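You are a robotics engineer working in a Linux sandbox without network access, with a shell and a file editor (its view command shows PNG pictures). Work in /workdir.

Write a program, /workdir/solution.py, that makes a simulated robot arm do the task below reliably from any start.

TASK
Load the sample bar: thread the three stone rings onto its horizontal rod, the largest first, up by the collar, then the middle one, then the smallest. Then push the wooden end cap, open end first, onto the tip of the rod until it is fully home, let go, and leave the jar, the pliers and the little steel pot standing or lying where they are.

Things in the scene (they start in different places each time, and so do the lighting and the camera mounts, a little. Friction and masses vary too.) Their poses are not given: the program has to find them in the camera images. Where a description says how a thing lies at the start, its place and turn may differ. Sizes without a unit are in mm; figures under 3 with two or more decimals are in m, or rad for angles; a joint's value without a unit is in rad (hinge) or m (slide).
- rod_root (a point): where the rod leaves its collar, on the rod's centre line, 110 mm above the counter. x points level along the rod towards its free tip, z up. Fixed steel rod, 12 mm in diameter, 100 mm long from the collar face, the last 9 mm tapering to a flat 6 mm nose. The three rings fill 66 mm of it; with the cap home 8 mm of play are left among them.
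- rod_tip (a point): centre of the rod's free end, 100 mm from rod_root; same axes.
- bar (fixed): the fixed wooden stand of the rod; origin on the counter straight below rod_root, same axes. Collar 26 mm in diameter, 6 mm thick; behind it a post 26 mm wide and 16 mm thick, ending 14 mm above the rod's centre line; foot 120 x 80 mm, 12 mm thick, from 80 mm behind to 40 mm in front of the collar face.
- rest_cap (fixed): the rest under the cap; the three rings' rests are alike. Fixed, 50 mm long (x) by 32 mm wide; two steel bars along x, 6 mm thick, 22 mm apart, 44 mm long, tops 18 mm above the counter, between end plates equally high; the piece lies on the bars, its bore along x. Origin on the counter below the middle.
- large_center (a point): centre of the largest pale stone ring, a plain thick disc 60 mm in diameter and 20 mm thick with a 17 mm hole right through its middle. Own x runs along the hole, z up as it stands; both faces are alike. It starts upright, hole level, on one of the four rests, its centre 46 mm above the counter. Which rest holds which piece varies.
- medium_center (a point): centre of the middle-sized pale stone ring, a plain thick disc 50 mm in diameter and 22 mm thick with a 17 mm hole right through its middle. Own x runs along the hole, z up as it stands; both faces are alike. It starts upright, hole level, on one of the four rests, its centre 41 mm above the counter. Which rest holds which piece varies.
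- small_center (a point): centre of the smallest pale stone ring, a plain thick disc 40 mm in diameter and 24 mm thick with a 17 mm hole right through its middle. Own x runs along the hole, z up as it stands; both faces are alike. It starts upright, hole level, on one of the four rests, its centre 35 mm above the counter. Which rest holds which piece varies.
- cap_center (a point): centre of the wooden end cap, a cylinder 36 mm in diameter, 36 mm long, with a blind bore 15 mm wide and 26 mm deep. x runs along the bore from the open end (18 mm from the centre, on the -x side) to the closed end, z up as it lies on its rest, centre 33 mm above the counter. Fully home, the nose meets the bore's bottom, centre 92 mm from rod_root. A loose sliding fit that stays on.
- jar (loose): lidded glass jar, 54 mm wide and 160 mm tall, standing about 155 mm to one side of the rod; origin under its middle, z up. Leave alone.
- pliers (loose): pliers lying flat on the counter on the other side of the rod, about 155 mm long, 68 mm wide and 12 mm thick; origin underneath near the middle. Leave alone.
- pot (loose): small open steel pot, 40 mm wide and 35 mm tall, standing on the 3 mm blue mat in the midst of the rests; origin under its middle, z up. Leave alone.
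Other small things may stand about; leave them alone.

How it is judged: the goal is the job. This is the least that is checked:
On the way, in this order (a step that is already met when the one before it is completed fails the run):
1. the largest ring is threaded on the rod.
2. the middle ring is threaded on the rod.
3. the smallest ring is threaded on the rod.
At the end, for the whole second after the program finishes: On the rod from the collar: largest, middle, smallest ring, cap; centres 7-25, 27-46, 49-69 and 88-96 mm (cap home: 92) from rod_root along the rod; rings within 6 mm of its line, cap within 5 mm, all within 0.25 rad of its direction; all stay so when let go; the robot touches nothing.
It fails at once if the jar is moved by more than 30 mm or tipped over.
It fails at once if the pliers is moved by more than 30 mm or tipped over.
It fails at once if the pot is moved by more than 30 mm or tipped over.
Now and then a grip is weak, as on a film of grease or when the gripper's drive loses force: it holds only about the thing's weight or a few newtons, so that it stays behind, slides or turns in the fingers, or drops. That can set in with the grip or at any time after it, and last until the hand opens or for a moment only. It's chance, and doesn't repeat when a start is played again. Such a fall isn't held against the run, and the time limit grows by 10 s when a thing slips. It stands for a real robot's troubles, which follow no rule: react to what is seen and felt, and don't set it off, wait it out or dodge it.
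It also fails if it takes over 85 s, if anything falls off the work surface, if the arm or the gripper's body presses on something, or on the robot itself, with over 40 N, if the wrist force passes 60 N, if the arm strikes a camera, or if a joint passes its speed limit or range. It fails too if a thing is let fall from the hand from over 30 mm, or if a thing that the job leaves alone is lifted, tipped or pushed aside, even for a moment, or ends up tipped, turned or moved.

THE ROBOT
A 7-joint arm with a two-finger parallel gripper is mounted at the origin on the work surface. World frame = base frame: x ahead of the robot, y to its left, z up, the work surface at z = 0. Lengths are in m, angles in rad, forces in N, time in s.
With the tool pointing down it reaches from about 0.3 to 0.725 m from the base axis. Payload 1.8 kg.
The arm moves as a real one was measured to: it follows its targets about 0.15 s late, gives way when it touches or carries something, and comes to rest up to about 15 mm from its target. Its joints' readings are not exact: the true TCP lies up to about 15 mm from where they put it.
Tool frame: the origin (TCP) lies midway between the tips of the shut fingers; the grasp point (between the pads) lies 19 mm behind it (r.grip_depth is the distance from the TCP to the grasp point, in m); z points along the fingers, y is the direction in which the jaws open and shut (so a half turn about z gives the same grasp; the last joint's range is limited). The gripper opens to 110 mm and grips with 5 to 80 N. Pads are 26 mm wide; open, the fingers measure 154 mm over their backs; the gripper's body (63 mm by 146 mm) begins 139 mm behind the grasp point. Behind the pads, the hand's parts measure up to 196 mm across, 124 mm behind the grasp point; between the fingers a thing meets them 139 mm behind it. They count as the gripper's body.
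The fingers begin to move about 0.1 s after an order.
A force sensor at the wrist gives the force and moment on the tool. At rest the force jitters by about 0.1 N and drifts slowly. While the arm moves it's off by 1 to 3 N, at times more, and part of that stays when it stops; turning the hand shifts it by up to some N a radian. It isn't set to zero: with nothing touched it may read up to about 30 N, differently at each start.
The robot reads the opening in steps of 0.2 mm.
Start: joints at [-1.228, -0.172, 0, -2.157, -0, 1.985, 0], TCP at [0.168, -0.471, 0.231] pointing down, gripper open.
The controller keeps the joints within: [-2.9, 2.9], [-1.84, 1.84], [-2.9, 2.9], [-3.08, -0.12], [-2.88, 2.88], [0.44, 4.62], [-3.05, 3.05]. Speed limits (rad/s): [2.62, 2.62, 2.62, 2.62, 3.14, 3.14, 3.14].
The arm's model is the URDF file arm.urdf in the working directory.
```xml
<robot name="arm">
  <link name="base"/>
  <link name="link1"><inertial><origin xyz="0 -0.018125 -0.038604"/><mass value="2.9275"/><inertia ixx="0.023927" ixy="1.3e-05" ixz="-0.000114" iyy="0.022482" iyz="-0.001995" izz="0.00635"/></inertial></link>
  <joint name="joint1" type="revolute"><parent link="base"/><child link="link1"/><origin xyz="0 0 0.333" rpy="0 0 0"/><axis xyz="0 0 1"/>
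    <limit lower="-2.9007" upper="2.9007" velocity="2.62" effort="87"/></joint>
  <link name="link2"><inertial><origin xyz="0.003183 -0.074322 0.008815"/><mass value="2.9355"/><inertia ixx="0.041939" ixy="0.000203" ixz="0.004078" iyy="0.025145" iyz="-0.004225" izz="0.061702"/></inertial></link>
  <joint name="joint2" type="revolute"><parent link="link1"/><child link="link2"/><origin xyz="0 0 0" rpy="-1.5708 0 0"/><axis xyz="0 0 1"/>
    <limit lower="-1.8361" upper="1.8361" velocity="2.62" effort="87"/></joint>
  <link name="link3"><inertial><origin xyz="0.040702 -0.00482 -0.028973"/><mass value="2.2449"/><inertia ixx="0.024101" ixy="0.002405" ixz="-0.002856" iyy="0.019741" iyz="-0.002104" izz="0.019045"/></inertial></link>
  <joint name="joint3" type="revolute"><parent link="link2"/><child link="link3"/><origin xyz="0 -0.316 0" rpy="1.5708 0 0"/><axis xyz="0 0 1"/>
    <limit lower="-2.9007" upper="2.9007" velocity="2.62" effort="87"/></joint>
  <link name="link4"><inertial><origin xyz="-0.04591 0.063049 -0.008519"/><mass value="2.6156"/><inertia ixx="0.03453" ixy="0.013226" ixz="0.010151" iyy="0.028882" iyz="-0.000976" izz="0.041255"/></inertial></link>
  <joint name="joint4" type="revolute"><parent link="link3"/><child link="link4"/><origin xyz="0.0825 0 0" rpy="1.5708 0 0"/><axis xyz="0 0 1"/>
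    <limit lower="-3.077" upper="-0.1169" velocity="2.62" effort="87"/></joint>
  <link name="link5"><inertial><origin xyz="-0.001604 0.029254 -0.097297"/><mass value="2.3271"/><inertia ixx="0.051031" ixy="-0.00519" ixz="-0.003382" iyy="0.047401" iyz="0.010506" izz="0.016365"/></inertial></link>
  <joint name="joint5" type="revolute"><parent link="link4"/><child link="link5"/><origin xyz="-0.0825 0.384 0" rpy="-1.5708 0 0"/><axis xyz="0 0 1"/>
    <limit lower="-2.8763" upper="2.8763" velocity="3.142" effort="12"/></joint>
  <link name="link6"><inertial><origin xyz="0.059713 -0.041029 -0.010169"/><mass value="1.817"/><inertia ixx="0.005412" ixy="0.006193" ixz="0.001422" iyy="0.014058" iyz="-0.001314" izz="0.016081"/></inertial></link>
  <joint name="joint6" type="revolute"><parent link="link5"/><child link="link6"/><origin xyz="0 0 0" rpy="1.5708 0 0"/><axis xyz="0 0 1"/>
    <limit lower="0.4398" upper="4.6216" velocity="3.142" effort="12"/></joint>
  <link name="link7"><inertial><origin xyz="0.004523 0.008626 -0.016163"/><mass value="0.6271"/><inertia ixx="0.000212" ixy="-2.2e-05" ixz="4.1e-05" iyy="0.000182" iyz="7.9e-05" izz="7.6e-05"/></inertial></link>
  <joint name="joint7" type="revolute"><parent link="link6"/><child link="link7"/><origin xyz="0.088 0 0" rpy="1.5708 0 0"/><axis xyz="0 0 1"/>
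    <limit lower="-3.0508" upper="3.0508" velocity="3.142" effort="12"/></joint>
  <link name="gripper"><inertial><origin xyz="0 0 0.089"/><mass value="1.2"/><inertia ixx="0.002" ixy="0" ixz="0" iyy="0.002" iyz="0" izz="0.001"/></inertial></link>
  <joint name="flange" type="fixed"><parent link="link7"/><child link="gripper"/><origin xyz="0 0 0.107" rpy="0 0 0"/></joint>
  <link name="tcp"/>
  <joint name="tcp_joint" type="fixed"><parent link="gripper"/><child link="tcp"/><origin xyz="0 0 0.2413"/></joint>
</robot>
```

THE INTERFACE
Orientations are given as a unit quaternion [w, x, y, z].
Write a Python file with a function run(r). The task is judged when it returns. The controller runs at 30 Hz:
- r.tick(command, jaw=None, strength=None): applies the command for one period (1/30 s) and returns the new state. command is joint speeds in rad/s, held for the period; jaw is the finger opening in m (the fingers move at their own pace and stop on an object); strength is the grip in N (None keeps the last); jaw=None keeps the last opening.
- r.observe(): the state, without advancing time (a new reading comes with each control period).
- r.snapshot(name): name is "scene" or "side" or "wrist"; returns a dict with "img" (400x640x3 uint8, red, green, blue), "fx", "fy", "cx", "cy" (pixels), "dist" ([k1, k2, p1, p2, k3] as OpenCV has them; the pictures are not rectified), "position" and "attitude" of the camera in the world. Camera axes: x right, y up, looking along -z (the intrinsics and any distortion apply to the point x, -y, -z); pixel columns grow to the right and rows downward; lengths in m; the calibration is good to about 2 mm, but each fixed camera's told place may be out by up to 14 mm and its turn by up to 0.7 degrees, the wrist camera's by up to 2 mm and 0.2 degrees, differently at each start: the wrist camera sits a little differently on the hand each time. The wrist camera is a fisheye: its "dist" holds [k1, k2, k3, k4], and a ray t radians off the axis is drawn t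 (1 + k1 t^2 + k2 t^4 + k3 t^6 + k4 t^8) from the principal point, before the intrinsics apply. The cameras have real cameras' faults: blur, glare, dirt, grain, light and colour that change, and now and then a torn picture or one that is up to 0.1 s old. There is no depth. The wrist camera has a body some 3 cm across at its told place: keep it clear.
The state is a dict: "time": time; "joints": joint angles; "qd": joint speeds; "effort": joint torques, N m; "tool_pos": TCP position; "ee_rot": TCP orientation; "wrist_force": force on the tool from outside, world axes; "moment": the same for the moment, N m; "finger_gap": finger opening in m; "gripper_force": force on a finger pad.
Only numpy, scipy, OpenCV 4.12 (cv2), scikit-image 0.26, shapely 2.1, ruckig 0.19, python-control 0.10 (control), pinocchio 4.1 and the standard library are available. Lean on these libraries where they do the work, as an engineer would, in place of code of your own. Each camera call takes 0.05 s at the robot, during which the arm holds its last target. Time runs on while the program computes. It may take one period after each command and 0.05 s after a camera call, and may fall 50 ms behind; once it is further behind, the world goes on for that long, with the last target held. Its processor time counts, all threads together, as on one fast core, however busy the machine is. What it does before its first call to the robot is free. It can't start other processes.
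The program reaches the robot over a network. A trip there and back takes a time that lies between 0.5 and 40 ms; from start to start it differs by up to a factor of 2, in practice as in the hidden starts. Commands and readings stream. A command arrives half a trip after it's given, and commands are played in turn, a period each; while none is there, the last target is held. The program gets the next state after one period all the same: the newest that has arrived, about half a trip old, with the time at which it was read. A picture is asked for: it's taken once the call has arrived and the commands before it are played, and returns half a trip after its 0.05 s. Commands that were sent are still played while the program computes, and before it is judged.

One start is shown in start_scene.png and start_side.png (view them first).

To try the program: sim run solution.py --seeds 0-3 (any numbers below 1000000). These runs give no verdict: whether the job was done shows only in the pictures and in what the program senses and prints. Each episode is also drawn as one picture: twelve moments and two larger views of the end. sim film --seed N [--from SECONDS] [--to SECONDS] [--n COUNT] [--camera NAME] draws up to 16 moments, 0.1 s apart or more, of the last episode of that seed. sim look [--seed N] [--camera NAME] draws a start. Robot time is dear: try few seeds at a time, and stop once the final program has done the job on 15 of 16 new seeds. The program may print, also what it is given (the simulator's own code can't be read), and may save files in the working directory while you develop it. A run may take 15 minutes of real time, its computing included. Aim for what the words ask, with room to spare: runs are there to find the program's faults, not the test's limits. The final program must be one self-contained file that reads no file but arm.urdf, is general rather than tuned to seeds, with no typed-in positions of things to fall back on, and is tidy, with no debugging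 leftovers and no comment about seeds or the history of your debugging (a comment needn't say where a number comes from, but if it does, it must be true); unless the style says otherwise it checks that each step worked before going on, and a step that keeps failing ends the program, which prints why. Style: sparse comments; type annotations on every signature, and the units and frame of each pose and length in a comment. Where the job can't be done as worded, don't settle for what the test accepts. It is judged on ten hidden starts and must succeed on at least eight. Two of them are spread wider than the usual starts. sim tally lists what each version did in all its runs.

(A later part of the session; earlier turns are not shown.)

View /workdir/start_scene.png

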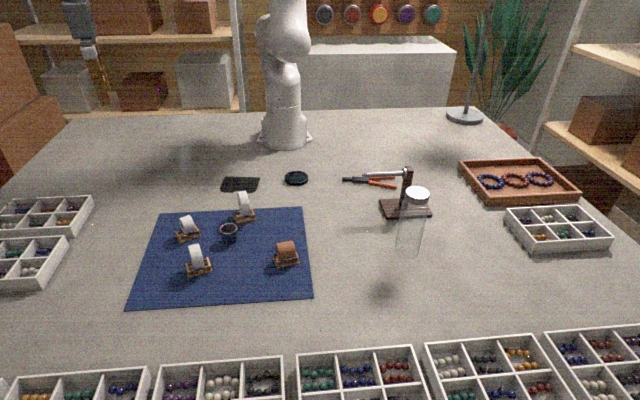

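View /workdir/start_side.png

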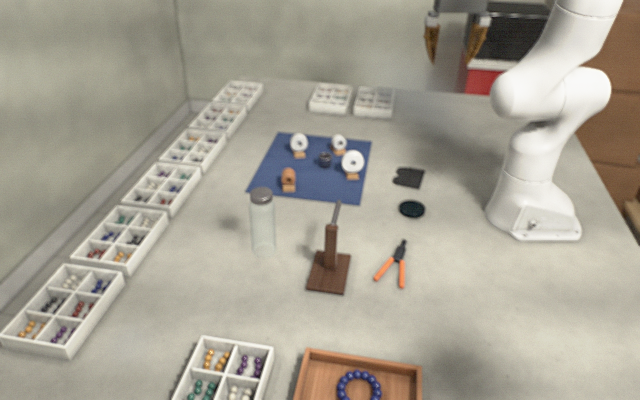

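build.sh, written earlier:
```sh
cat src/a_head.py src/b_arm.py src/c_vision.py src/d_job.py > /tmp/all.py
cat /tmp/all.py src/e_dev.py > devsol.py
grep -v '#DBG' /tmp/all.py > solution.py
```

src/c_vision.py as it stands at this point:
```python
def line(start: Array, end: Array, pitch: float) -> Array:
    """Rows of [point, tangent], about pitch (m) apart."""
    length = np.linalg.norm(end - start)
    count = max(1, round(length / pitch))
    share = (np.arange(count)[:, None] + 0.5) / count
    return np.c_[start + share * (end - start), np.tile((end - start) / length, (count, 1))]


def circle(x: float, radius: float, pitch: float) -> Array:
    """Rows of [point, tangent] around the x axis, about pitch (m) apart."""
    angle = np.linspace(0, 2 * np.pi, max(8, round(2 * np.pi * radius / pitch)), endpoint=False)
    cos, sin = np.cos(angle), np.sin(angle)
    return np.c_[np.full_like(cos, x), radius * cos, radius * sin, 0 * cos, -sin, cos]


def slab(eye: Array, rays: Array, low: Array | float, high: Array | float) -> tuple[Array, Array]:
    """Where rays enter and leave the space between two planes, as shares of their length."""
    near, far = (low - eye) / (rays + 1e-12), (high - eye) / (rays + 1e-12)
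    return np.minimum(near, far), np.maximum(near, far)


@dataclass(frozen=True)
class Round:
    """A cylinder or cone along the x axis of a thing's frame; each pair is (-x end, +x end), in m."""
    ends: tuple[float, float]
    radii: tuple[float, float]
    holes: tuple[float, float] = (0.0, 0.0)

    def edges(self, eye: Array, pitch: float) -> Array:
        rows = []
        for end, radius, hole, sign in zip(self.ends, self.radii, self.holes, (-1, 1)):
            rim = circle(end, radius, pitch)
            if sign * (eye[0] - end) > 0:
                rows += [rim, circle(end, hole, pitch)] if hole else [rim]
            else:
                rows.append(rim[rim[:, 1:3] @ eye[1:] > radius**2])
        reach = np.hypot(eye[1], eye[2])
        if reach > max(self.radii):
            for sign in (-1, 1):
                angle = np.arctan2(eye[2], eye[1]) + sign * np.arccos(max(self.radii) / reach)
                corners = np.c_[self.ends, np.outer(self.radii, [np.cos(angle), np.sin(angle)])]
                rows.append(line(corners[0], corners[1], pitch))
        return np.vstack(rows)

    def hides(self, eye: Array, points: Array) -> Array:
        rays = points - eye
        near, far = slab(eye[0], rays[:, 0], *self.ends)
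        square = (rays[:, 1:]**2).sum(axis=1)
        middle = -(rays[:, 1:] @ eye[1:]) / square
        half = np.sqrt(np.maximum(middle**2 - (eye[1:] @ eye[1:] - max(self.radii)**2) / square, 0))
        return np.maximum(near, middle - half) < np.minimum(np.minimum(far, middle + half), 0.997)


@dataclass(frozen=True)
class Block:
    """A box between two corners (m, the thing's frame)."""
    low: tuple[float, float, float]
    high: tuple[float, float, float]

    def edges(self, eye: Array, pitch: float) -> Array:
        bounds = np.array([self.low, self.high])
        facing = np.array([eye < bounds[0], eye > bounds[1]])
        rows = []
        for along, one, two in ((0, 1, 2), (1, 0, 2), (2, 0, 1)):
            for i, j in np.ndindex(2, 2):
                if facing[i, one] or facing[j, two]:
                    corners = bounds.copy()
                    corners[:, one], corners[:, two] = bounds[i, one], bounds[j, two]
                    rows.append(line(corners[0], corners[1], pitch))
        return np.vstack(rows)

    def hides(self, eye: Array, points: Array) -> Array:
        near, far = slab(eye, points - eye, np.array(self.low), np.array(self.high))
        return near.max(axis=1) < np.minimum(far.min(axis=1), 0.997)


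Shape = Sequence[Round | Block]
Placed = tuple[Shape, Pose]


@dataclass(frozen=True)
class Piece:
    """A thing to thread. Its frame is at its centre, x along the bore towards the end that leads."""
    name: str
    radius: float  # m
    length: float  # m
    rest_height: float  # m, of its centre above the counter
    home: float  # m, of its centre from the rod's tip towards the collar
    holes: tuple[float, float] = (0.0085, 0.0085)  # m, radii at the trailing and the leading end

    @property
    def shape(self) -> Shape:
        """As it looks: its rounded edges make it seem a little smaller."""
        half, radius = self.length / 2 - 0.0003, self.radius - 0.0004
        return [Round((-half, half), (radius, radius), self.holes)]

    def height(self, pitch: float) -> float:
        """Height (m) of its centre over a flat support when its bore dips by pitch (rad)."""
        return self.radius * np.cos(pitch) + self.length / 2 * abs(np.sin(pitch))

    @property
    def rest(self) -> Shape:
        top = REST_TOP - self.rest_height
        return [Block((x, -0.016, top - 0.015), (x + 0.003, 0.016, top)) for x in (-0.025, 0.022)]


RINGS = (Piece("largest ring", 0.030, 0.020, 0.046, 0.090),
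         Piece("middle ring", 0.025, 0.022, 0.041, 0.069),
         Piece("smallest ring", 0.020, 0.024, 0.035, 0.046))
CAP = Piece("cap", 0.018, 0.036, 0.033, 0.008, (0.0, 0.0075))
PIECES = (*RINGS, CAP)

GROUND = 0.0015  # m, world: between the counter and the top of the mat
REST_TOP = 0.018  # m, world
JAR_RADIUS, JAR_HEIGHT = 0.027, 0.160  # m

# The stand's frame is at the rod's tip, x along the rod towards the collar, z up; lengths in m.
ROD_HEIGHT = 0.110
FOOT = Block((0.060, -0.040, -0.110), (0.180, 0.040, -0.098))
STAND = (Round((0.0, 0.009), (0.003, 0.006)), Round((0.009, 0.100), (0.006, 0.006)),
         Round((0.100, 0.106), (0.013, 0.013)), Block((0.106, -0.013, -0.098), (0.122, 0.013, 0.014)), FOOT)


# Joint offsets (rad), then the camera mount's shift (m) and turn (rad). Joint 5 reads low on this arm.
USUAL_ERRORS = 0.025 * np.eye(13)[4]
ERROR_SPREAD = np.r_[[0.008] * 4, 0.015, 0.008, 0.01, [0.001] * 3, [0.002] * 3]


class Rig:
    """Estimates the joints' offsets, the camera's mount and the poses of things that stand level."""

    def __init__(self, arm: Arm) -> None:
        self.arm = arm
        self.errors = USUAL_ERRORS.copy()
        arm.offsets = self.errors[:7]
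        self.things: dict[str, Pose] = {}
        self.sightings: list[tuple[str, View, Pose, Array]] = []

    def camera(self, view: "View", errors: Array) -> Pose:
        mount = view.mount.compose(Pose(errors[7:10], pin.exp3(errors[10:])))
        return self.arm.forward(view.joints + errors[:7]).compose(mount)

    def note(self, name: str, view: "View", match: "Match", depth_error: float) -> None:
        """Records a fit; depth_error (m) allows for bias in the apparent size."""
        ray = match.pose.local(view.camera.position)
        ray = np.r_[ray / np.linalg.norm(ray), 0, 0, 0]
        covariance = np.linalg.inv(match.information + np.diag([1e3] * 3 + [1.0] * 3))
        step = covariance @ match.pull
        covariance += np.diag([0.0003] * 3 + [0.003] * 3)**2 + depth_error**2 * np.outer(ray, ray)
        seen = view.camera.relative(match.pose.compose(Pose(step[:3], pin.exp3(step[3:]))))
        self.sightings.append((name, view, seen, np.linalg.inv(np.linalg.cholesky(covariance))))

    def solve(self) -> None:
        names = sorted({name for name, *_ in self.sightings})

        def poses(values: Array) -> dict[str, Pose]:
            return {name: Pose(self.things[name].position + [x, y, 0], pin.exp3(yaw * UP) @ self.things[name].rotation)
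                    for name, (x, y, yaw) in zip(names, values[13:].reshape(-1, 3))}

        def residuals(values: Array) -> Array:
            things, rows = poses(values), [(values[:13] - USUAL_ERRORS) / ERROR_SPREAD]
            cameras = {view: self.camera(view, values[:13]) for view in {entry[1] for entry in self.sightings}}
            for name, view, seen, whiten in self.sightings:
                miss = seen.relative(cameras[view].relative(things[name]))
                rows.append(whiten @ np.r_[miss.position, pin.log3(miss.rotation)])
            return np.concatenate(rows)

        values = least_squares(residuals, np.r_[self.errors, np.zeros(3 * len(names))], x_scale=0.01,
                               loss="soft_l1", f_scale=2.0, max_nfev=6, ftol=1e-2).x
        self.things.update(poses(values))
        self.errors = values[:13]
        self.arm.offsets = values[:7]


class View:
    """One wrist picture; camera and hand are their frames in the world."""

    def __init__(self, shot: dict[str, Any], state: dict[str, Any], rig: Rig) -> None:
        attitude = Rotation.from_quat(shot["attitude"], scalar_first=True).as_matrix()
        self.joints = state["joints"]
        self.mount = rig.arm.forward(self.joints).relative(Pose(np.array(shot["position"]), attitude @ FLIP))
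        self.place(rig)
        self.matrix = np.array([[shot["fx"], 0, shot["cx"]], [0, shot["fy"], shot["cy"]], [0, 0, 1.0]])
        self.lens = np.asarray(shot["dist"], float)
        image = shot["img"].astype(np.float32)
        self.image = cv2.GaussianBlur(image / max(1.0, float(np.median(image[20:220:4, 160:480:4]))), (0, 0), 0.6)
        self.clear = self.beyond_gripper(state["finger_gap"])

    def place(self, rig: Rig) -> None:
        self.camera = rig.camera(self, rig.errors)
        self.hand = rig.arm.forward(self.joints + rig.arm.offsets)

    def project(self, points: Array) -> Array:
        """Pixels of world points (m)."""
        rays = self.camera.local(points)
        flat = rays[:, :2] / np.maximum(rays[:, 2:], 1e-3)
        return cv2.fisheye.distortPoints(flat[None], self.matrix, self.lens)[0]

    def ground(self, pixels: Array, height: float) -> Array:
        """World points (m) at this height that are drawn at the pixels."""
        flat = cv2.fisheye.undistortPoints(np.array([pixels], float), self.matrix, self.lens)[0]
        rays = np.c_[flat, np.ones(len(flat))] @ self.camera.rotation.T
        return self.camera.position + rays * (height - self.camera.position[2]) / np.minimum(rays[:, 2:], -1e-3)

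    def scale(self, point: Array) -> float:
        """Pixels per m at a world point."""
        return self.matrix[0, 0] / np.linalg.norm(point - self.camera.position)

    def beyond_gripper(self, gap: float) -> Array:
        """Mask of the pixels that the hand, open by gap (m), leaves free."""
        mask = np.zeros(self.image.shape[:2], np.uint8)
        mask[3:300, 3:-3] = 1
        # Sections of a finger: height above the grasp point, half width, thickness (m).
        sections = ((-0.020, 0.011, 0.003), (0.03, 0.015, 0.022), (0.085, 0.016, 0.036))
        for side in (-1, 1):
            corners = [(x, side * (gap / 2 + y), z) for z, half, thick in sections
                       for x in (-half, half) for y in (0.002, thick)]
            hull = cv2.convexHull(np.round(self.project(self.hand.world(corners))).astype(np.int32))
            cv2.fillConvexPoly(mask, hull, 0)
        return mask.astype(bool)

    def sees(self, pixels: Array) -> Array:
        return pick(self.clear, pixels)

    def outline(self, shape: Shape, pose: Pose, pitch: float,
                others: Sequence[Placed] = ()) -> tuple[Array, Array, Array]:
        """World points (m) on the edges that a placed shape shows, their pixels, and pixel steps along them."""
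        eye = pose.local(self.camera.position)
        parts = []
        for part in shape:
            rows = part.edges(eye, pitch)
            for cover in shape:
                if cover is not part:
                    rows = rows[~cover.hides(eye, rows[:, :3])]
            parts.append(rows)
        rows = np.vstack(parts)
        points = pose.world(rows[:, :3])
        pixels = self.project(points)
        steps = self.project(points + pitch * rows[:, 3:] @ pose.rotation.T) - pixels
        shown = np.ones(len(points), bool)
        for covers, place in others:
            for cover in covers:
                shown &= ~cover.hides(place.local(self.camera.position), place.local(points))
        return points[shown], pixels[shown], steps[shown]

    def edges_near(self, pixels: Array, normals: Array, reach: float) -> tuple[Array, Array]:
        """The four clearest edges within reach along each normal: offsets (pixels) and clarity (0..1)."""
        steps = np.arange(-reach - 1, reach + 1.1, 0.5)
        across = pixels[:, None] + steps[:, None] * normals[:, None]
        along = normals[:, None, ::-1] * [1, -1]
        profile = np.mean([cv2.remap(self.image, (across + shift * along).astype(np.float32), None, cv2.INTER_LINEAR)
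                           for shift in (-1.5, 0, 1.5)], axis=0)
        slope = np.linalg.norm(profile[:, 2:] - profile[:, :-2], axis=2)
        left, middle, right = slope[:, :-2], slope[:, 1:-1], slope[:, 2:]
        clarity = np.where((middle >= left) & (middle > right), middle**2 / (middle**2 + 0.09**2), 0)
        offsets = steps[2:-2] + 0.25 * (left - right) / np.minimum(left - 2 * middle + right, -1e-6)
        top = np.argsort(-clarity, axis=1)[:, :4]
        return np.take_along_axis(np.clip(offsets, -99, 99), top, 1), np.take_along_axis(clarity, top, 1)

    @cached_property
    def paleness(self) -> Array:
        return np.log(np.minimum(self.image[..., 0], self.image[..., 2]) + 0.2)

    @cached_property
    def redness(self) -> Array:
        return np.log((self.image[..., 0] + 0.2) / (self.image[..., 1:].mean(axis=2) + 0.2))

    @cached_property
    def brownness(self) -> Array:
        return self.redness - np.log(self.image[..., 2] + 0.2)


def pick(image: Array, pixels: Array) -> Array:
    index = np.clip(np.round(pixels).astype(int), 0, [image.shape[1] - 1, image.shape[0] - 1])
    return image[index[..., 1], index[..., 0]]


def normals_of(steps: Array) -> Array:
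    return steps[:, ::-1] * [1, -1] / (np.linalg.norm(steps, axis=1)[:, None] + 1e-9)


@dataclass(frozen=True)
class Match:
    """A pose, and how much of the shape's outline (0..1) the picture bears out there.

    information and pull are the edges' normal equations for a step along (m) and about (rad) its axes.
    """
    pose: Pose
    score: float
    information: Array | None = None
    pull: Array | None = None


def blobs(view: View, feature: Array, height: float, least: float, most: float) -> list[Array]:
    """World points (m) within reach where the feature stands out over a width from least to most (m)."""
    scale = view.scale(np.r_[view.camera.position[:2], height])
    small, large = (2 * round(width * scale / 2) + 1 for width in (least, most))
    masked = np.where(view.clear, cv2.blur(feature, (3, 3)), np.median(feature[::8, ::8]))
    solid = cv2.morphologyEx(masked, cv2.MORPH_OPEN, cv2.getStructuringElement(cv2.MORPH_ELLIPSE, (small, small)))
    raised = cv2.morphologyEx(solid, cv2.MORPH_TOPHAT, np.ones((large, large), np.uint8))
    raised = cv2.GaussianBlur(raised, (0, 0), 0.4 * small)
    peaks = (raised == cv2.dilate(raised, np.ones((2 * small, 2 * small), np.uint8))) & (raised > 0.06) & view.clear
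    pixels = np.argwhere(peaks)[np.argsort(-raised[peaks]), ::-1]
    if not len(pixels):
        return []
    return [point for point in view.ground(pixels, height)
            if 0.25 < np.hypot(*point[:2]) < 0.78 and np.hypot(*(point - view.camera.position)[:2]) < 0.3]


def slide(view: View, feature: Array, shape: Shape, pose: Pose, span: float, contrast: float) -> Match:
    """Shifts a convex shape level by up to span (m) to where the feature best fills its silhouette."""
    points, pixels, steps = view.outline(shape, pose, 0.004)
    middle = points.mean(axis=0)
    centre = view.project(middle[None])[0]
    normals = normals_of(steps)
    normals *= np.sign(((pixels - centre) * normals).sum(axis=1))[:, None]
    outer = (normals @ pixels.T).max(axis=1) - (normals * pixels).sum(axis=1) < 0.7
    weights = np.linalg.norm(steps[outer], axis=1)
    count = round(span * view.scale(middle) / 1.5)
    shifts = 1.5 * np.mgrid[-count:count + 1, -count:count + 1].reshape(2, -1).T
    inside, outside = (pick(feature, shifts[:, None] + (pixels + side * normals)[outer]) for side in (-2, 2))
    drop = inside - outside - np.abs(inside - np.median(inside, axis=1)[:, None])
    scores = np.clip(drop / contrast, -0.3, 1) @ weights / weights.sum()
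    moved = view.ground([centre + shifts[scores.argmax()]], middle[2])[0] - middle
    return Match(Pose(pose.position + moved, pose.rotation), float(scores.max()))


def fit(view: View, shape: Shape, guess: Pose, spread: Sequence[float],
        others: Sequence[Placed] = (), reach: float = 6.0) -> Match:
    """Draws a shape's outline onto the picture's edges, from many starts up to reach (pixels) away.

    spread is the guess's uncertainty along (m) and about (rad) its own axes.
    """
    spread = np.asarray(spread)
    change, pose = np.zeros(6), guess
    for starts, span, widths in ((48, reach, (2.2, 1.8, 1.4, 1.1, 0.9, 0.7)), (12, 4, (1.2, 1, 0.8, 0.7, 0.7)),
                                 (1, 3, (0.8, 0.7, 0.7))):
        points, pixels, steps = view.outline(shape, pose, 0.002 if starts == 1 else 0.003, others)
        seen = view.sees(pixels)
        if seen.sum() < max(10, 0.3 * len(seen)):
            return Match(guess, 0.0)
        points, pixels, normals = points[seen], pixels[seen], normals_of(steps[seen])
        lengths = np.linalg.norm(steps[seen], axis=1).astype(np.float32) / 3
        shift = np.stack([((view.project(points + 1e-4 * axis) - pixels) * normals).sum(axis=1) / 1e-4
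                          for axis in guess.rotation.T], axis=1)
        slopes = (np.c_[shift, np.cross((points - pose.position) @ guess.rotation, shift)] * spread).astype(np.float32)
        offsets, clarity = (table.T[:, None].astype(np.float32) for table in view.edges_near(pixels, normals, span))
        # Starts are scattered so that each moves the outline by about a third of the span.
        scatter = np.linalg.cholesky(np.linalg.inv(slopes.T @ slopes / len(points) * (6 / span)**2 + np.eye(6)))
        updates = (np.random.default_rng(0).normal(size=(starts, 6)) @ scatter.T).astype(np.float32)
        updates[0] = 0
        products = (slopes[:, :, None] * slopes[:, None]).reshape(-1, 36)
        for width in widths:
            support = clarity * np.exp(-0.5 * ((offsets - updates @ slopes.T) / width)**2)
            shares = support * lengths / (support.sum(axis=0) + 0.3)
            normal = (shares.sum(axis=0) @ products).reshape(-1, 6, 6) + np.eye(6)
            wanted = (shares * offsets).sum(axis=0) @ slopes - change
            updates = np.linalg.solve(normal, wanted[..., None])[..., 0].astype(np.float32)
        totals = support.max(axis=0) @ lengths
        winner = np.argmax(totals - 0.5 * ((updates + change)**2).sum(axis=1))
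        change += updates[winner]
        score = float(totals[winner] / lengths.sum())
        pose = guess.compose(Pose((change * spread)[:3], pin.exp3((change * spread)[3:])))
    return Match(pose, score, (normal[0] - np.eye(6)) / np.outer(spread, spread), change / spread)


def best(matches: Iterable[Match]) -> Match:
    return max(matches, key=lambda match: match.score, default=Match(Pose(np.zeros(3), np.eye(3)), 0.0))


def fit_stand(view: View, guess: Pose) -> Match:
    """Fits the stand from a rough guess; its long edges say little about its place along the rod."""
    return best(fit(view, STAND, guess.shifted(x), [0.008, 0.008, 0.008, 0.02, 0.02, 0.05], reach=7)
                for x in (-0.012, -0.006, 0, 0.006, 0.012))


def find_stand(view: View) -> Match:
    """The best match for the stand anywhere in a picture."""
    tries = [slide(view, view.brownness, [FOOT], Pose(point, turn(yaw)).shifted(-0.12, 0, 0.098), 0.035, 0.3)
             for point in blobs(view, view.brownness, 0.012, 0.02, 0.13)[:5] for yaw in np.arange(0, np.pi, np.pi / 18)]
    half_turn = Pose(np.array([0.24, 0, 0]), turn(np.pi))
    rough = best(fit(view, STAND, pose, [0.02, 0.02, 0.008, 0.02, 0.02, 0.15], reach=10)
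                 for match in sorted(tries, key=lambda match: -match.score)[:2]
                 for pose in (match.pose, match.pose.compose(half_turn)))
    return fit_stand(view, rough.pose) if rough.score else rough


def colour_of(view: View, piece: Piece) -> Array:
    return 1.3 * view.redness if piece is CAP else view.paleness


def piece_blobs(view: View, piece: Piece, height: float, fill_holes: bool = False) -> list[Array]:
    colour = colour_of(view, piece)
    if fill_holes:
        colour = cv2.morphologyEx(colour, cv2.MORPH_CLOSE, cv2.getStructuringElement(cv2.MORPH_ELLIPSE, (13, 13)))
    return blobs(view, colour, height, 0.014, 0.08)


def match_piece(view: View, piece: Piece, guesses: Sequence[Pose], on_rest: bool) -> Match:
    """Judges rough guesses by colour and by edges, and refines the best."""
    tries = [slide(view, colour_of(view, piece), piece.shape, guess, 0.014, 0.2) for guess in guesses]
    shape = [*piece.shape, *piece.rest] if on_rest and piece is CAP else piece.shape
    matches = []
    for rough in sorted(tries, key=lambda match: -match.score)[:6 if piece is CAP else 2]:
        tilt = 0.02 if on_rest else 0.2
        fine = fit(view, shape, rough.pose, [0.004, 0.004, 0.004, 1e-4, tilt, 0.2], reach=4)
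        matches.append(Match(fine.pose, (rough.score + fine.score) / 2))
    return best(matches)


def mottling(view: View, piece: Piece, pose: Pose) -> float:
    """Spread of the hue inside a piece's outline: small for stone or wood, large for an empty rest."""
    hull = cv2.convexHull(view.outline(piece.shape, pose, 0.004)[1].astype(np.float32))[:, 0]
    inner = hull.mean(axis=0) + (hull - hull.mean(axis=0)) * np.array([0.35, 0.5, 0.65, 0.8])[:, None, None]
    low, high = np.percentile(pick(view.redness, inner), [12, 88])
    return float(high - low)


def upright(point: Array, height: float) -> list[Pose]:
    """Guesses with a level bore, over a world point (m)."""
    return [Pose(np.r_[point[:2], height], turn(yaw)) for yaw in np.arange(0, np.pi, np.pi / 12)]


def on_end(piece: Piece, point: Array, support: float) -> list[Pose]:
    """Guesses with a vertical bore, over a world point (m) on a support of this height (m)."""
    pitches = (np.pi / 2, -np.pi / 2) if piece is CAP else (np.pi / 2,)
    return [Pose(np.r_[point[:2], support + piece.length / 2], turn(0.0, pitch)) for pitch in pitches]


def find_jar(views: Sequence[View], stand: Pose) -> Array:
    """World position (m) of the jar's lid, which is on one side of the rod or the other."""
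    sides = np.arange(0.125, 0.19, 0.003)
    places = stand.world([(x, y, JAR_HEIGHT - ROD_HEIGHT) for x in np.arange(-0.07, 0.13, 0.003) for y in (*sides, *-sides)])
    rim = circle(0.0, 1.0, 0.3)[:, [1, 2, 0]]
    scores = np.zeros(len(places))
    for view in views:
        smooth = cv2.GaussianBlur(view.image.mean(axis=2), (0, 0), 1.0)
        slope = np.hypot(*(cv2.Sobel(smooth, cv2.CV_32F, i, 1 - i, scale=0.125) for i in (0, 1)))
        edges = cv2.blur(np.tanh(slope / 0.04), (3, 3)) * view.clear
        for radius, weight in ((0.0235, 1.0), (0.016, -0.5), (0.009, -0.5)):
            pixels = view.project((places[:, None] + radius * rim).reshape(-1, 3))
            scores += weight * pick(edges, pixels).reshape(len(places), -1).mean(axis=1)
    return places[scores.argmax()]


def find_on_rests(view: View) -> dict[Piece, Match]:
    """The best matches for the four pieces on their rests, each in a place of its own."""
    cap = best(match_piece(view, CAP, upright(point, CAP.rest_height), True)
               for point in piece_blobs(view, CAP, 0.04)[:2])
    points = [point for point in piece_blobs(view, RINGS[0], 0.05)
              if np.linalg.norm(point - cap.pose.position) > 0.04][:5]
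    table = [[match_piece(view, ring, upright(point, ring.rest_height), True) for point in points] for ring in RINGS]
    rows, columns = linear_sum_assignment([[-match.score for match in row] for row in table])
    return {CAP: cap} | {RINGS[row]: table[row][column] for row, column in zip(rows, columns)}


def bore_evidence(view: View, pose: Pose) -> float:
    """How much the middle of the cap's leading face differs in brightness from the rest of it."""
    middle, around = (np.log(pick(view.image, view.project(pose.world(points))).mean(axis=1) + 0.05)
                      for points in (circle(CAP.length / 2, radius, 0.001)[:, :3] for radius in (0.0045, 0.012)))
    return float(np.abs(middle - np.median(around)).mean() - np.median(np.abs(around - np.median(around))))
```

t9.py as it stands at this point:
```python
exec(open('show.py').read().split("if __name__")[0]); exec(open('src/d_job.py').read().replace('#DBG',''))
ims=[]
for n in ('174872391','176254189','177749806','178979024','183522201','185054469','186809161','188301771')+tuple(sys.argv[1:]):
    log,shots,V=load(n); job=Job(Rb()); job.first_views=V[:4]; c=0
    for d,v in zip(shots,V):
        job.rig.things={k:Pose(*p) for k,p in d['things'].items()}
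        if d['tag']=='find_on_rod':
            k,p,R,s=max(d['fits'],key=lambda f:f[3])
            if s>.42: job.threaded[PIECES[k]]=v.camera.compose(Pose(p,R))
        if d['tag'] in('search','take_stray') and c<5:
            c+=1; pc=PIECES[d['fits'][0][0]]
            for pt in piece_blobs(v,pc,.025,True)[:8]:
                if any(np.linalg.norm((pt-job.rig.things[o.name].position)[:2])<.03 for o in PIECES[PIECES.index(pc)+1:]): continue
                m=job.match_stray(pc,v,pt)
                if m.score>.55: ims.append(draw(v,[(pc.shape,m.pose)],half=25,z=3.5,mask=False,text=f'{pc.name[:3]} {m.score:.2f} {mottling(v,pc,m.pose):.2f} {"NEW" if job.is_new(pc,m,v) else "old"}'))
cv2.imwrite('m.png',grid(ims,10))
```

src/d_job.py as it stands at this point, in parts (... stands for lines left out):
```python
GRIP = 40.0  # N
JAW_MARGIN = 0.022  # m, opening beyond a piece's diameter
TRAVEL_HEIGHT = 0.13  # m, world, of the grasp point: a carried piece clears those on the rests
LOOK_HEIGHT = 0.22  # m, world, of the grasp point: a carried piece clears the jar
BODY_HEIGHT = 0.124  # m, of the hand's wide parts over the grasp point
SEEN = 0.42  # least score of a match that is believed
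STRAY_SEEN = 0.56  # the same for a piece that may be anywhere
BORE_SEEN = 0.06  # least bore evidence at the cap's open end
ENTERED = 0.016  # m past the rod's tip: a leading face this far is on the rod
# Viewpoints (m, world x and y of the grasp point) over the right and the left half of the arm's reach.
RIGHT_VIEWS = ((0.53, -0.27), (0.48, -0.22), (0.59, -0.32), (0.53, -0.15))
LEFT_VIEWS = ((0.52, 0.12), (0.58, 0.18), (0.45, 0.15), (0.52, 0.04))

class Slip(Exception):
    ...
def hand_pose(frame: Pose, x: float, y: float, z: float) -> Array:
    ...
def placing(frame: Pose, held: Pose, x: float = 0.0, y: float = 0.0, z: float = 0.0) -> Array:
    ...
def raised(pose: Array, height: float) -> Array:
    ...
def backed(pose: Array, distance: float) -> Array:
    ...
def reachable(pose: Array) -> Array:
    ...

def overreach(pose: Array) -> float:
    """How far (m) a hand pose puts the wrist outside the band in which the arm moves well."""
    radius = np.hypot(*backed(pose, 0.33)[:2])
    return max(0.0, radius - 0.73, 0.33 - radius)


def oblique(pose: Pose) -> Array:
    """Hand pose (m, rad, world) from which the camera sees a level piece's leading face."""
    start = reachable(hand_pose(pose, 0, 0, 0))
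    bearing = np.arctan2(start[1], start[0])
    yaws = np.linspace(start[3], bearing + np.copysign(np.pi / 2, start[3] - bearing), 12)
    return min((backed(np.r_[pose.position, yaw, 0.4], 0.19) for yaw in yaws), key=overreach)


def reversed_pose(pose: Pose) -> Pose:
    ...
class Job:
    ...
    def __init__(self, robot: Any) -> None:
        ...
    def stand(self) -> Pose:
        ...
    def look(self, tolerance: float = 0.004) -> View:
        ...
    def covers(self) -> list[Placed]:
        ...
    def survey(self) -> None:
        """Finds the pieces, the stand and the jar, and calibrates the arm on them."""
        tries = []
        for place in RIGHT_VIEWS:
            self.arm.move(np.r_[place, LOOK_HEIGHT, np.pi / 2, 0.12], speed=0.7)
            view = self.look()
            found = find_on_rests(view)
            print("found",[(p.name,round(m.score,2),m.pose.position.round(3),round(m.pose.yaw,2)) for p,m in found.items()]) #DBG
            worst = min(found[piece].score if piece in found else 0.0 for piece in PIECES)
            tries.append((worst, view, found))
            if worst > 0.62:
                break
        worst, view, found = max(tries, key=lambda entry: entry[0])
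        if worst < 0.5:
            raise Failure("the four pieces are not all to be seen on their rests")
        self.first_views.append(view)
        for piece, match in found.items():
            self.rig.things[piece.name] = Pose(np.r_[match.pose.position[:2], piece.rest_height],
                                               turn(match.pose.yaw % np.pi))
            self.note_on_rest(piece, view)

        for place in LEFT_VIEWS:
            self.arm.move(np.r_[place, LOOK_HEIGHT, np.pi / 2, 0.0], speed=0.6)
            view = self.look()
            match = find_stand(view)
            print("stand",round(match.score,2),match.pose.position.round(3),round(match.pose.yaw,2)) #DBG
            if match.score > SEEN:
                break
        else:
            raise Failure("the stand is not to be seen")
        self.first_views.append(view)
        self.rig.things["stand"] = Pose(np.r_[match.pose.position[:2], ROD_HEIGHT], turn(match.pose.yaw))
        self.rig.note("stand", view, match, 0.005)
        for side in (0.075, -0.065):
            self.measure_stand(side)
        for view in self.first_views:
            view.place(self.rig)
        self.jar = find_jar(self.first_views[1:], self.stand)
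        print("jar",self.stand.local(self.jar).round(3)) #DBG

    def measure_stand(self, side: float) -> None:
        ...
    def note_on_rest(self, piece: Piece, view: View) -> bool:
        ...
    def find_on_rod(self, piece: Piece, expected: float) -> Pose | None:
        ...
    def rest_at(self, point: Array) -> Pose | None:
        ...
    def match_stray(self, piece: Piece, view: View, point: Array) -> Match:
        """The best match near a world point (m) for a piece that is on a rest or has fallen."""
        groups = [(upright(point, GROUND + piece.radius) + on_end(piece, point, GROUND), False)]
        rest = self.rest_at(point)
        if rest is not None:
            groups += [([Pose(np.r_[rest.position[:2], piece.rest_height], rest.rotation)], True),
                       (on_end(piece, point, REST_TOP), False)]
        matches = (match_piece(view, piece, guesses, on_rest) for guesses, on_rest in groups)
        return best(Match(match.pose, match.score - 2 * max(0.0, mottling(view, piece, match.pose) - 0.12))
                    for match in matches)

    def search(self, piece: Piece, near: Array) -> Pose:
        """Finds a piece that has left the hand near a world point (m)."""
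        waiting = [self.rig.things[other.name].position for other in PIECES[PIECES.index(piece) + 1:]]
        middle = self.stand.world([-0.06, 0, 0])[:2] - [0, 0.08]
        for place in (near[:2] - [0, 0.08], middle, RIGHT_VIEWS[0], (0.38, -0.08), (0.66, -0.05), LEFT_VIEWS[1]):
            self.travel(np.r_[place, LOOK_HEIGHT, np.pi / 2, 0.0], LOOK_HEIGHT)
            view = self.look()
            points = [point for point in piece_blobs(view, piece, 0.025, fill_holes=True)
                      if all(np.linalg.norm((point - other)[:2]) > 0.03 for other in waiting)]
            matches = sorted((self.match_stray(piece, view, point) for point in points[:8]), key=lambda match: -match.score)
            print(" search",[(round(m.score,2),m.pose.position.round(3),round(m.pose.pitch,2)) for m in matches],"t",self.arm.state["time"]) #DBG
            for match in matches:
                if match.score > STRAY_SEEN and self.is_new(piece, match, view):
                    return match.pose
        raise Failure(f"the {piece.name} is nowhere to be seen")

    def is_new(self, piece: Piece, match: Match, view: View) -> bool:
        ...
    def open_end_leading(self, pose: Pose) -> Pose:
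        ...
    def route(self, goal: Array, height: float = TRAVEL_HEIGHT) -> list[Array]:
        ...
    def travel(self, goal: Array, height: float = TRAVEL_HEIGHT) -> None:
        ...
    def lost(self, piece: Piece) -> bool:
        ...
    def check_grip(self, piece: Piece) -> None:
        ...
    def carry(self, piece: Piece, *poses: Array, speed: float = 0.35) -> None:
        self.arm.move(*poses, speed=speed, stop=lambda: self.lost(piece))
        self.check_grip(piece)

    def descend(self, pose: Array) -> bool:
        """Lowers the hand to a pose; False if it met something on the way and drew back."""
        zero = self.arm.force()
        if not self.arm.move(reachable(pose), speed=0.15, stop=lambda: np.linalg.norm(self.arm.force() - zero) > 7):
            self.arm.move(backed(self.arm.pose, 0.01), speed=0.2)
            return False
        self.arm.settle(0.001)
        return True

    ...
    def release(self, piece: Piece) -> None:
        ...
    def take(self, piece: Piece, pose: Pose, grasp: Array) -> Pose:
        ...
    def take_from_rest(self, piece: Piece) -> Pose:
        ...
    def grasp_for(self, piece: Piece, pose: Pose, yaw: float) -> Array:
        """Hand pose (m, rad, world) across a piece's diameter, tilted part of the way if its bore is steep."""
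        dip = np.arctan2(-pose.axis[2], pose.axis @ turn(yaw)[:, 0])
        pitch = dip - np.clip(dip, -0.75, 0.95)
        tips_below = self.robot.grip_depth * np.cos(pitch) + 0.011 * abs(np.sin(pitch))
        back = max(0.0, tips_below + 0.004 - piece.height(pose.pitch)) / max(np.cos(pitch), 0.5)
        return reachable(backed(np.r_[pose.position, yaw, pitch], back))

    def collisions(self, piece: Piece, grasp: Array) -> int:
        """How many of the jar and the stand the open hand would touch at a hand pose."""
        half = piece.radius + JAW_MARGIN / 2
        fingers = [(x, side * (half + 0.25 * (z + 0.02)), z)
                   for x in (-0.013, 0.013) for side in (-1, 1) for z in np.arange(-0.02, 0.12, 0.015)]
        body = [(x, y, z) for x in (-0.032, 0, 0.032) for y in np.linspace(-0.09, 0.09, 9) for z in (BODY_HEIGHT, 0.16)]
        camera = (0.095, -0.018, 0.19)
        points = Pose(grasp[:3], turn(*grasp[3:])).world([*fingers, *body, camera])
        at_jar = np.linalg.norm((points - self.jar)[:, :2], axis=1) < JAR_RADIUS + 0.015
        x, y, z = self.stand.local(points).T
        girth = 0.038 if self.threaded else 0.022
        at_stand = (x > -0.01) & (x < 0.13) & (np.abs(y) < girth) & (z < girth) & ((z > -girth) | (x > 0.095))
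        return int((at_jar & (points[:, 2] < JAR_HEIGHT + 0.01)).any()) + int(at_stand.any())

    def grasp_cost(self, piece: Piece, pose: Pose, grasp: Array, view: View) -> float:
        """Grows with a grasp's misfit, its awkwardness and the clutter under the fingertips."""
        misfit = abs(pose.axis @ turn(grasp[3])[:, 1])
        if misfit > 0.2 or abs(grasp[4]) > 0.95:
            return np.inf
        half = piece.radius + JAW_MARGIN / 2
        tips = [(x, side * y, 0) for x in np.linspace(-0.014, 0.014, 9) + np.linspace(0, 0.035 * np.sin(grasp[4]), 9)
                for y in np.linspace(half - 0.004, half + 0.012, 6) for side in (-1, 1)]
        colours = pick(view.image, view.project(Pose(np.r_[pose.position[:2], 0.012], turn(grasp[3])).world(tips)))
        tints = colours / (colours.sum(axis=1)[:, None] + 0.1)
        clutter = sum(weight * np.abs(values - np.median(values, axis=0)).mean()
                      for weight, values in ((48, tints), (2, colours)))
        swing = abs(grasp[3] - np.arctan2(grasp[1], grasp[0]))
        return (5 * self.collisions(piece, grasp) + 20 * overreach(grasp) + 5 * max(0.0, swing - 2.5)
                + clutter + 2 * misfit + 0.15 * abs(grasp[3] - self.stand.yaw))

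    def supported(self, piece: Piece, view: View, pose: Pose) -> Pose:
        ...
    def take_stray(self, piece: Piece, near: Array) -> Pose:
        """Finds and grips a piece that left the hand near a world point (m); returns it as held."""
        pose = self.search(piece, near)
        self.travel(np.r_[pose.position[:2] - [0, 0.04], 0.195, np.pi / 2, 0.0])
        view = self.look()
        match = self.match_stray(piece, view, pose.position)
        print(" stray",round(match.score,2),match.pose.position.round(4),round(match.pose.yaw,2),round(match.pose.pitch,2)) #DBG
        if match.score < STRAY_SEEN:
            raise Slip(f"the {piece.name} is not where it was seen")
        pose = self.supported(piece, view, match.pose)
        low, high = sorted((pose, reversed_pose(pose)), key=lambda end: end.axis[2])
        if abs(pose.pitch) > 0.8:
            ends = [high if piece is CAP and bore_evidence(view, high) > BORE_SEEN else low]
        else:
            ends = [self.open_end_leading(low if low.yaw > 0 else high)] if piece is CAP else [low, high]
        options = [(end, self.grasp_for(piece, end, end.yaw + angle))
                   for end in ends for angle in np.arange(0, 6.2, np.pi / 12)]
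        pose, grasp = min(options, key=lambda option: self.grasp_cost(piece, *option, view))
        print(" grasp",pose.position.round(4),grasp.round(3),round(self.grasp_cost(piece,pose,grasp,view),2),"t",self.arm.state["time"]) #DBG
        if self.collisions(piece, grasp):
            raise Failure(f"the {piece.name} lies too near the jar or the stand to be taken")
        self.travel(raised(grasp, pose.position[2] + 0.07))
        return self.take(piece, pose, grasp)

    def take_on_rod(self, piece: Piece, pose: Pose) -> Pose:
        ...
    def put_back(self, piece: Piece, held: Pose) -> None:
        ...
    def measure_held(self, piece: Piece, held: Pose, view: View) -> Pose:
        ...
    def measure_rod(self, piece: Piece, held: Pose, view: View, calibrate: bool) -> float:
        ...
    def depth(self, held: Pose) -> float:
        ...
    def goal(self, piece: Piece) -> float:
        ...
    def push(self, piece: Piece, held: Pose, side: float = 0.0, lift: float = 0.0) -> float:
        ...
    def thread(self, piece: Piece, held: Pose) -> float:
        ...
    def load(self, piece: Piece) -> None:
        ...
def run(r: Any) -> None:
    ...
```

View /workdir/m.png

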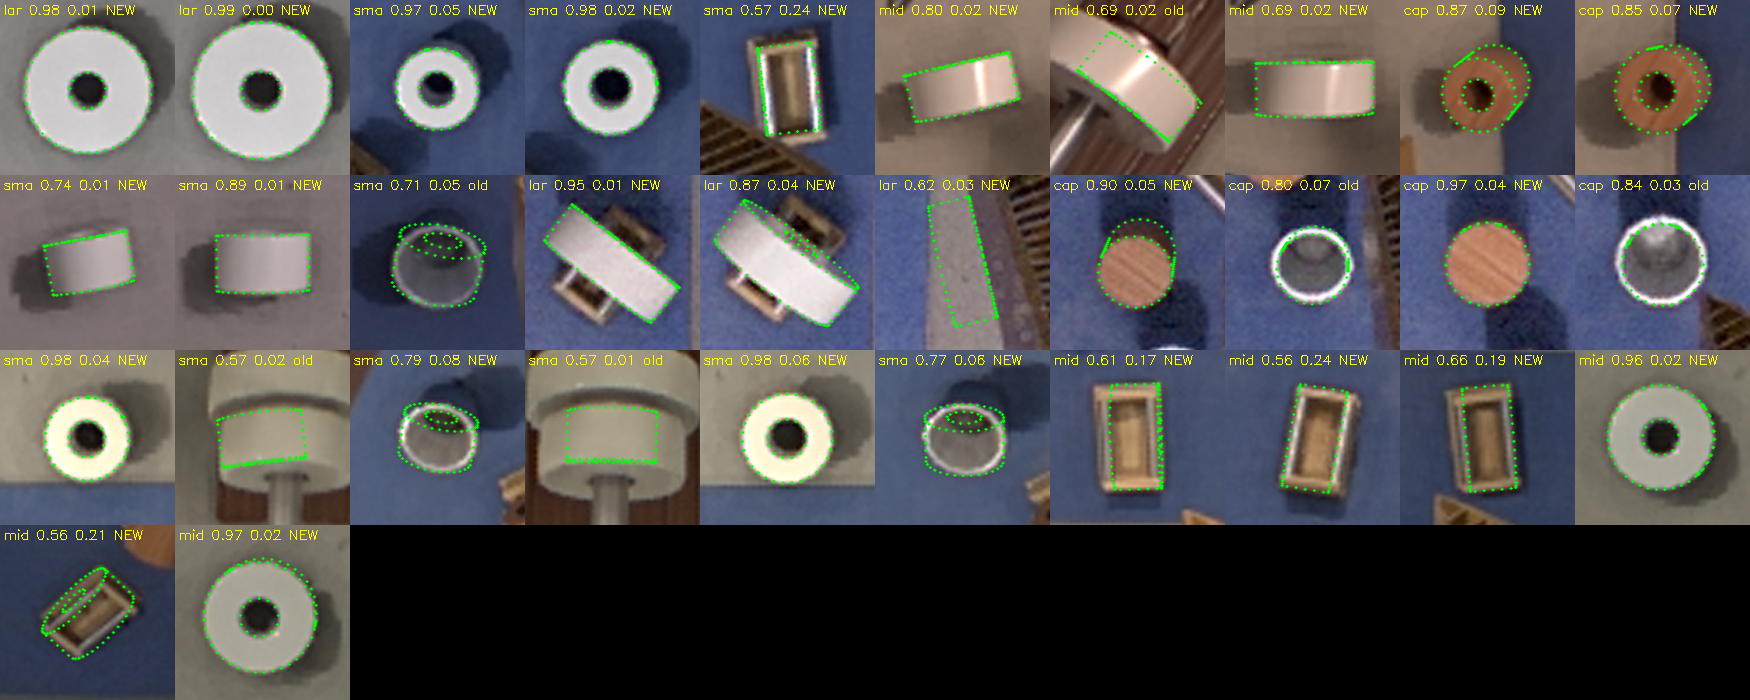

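```bash
cd /workdir; python3 - <<'E'
def sub(s,a,b):
    assert a in s,a
    return s.replace(a,b)
def cut(s,a,b,new):
    i=s.index(a); j=s.index(b,i); return s[:i]+new+s[j:]
v=open('src/c_vision.py').read()
v=sub(v,"\n# The stand's frame is","POT_RADIUS, POT_TOP = 0.020, 0.038  # m, the top in the world\n\n# The stand's frame is")
v=sub(v,"def find_on_rests",'''def find_pot(view: View, rests: Sequence[Array]) -> Array:
    """World position (m) of the pot's rim; rests are the world positions (m) of the pieces."""
    shape = [Round((-0.035, 0.0), (POT_RADIUS, POT_RADIUS))]
    points = [point for point in piece_blobs(view, RINGS[0], POT_TOP, fill_holes=True)
              if all(np.linalg.norm(point - rest) > 0.045 for rest in rests)]
    return best(fit(view, shape, Pose(point, turn(0.0, -np.pi / 2)), [0.001, 0.006, 0.006, 1e-4, 0.01, 0.01], reach=8)
                for point in points[:6]).pose.position


def find_on_rests''')
open('src/c_vision.py','w').write(v)
d=open('src/d_job.py').read()
d=sub(d,"    def look(",'''    @cached_property
    def pot(self) -> Array:
        """World position (m) of the pot's rim."""
        return find_pot(self.first_views[0], [self.rig.things[piece.name].position for piece in PIECES])

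    def look(''')
d=cut(d,"        groups = [(upright","    def search",'''        matches = [match_piece(view, piece, upright(point, GROUND + piece.radius) + on_end(piece, point, GROUND), False)]
        rest = self.rest_at(point)
        if rest is not None:
            if np.linalg.norm((matches[0].pose.position - rest.position)[:2]) < 0.018:
                matches.clear()
            seated = Pose(np.r_[rest.position[:2], piece.rest_height], rest.rotation)
            matches += [match_piece(view, piece, [seated], True),
                        match_piece(view, piece, on_end(piece, point, REST_TOP), False)]
        plain = 0.14 if piece is CAP else 0.09
        return best(Match(match.pose, match.score - 3 * max(0.0, mottling(view, piece, match.pose) - plain))
                    for match in matches)

''')
d=sub(d,"        waiting = [self.rig.things[other.name].position for other in PIECES[PIECES.index(piece) + 1:]]","        known = [self.pot] + [self.rig.things[other.name].position for other in PIECES[PIECES.index(piece) + 1:]]")
d=sub(d,"for other in waiting)]","for other in known)]")
d=sub(d,"            self.travel(np.r_[place, LOOK_HEIGHT, np.pi / 2, 0.0], LOOK_HEIGHT)","            self.travel(overhead(place, LOOK_HEIGHT), LOOK_HEIGHT)")
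d=sub(d,"self.travel(np.r_[pose.position[:2] - [0, 0.04], 0.195, np.pi / 2, 0.0])","self.travel(overhead(pose.position[:2] - [0, 0.04], 0.195))")
d=sub(d,"def oblique(",'''def overhead(place: Array | Sequence[float], height: float) -> Array:
    """Hand pose (m, rad, world) pointing down from this height, as near to x, y as the arm reaches."""
    radius = np.hypot(*place)
    return np.r_[np.multiply(place, np.clip(radius, 0.33, 0.7) / radius), height, np.pi / 2, 0.0]


def oblique(''')
d=sub(d,"self.arm.move(np.r_[place, LOOK_HEIGHT, np.pi / 2, 0.0], speed=0.6)","self.arm.move(overhead(place, LOOK_HEIGHT), speed=0.6)")
d=sub(d,"STRAY_SEEN = 0.56","STRAY_SEEN = 0.6")
d=sub(d,'''        self.arm.move(*poses, speed=speed, stop=lambda: self.lost(piece))
        self.check_grip(piece)
''','''        zero = self.arm.force()
        arrived = self.arm.move(*poses, speed=speed,
                                stop=lambda: self.lost(piece) or np.linalg.norm(self.arm.force(2) - zero) > 20)
        self.check_grip(piece)
        if not arrived:
            raise Failure(f"the hand snagged while carrying the {piece.name}")
''')
d=cut(d,"    def collisions","        half =",'''    def collides(self, piece: Piece, grasp: Array) -> bool:
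        """Whether the open hand would touch the jar, the pot or the stand at a hand pose."""
''')
d=sub(d,'''        at_jar = np.linalg.norm((points - self.jar)[:, :2], axis=1) < JAR_RADIUS + 0.015
''','''        for top, radius in ((self.jar, JAR_RADIUS + 0.015), (self.pot, POT_RADIUS + 0.006)):
            if ((np.linalg.norm((points - top)[:, :2], axis=1) < radius) & (points[:, 2] < top[2] + 0.008)).any():
                return True
''')
d=cut(d,"        at_stand = ","    def grasp_cost",'''        return bool(((x > -0.01) & (x < 0.13) & (np.abs(y) < girth) & (z < girth) & ((z > -girth) | (x > 0.095))).any())

''')
d=sub(d,"for x in (-0.013, 0.013) for side","for x in (-0.013, 0, 0.013) for side")
d=sub(d,"if misfit > 0.2 or abs(grasp[4]) > 0.95:","if misfit > 0.2 or abs(grasp[4]) > 0.95 or self.collides(piece, grasp):")
d=sub(d,'''        return (5 * self.collisions(piece, grasp) + 20 * overreach(grasp) + 5 * max(0.0, swing - 2.5)
                + clutter + 2 * misfit + 0.15 * abs(grasp[3] - self.stand.yaw))''','''        return (clutter + 2 * misfit + 20 * overreach(grasp) + 5 * max(0.0, swing - 2.5)
                + 0.15 * abs(grasp[3] - self.stand.yaw))''')
d=sub(d,'''        if self.collisions(piece, grasp):
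            raise Failure(f"the {piece.name} lies too near the jar or the stand to be taken")''','''        if np.isinf(self.grasp_cost(piece, pose, grasp, view)) or overreach(grasp) > 0.035:
            raise Failure(f"the {piece.name} lies where the hand cannot take it safely")''')
open('src/d_job.py','w').write(d)
E
sh build.sh; sed -i "s/for o in PIECES\[PIECES.index(pc)+1:\]): continue/for o in PIECES[PIECES.index(pc)+1:]) or np.linalg.norm((pt-job.pot)[:2])<.03: continue/" t9.py; python3 t9.py; cp m.png m2.png
cat > t10.py <<'E'
exec(open('show.py').read().split("if __name__")[0])
ims=[]
for f in sorted(glob.glob('data/r_*')):
    log,shots,V=load(f[7:-4]); rig=Rig(Arm(Rb())); rig.errors=shots[6]['errors']; v=V[0]; v.place(rig)
    p=find_pot(v,[shots[6]['things'][x.name][0] for x in PIECES]); ims.append(draw(v,[([Round((-.035,0),(.02,.02))],Pose(p,turn(0,-np.pi/2)))],half=25,z=3.5,mask=False))
cv2.imwrite('m.png',np.vstack([grid(ims,10),cv2.imread('m2.png')]))
E
python3 t10.py
```

View /workdir/m.png

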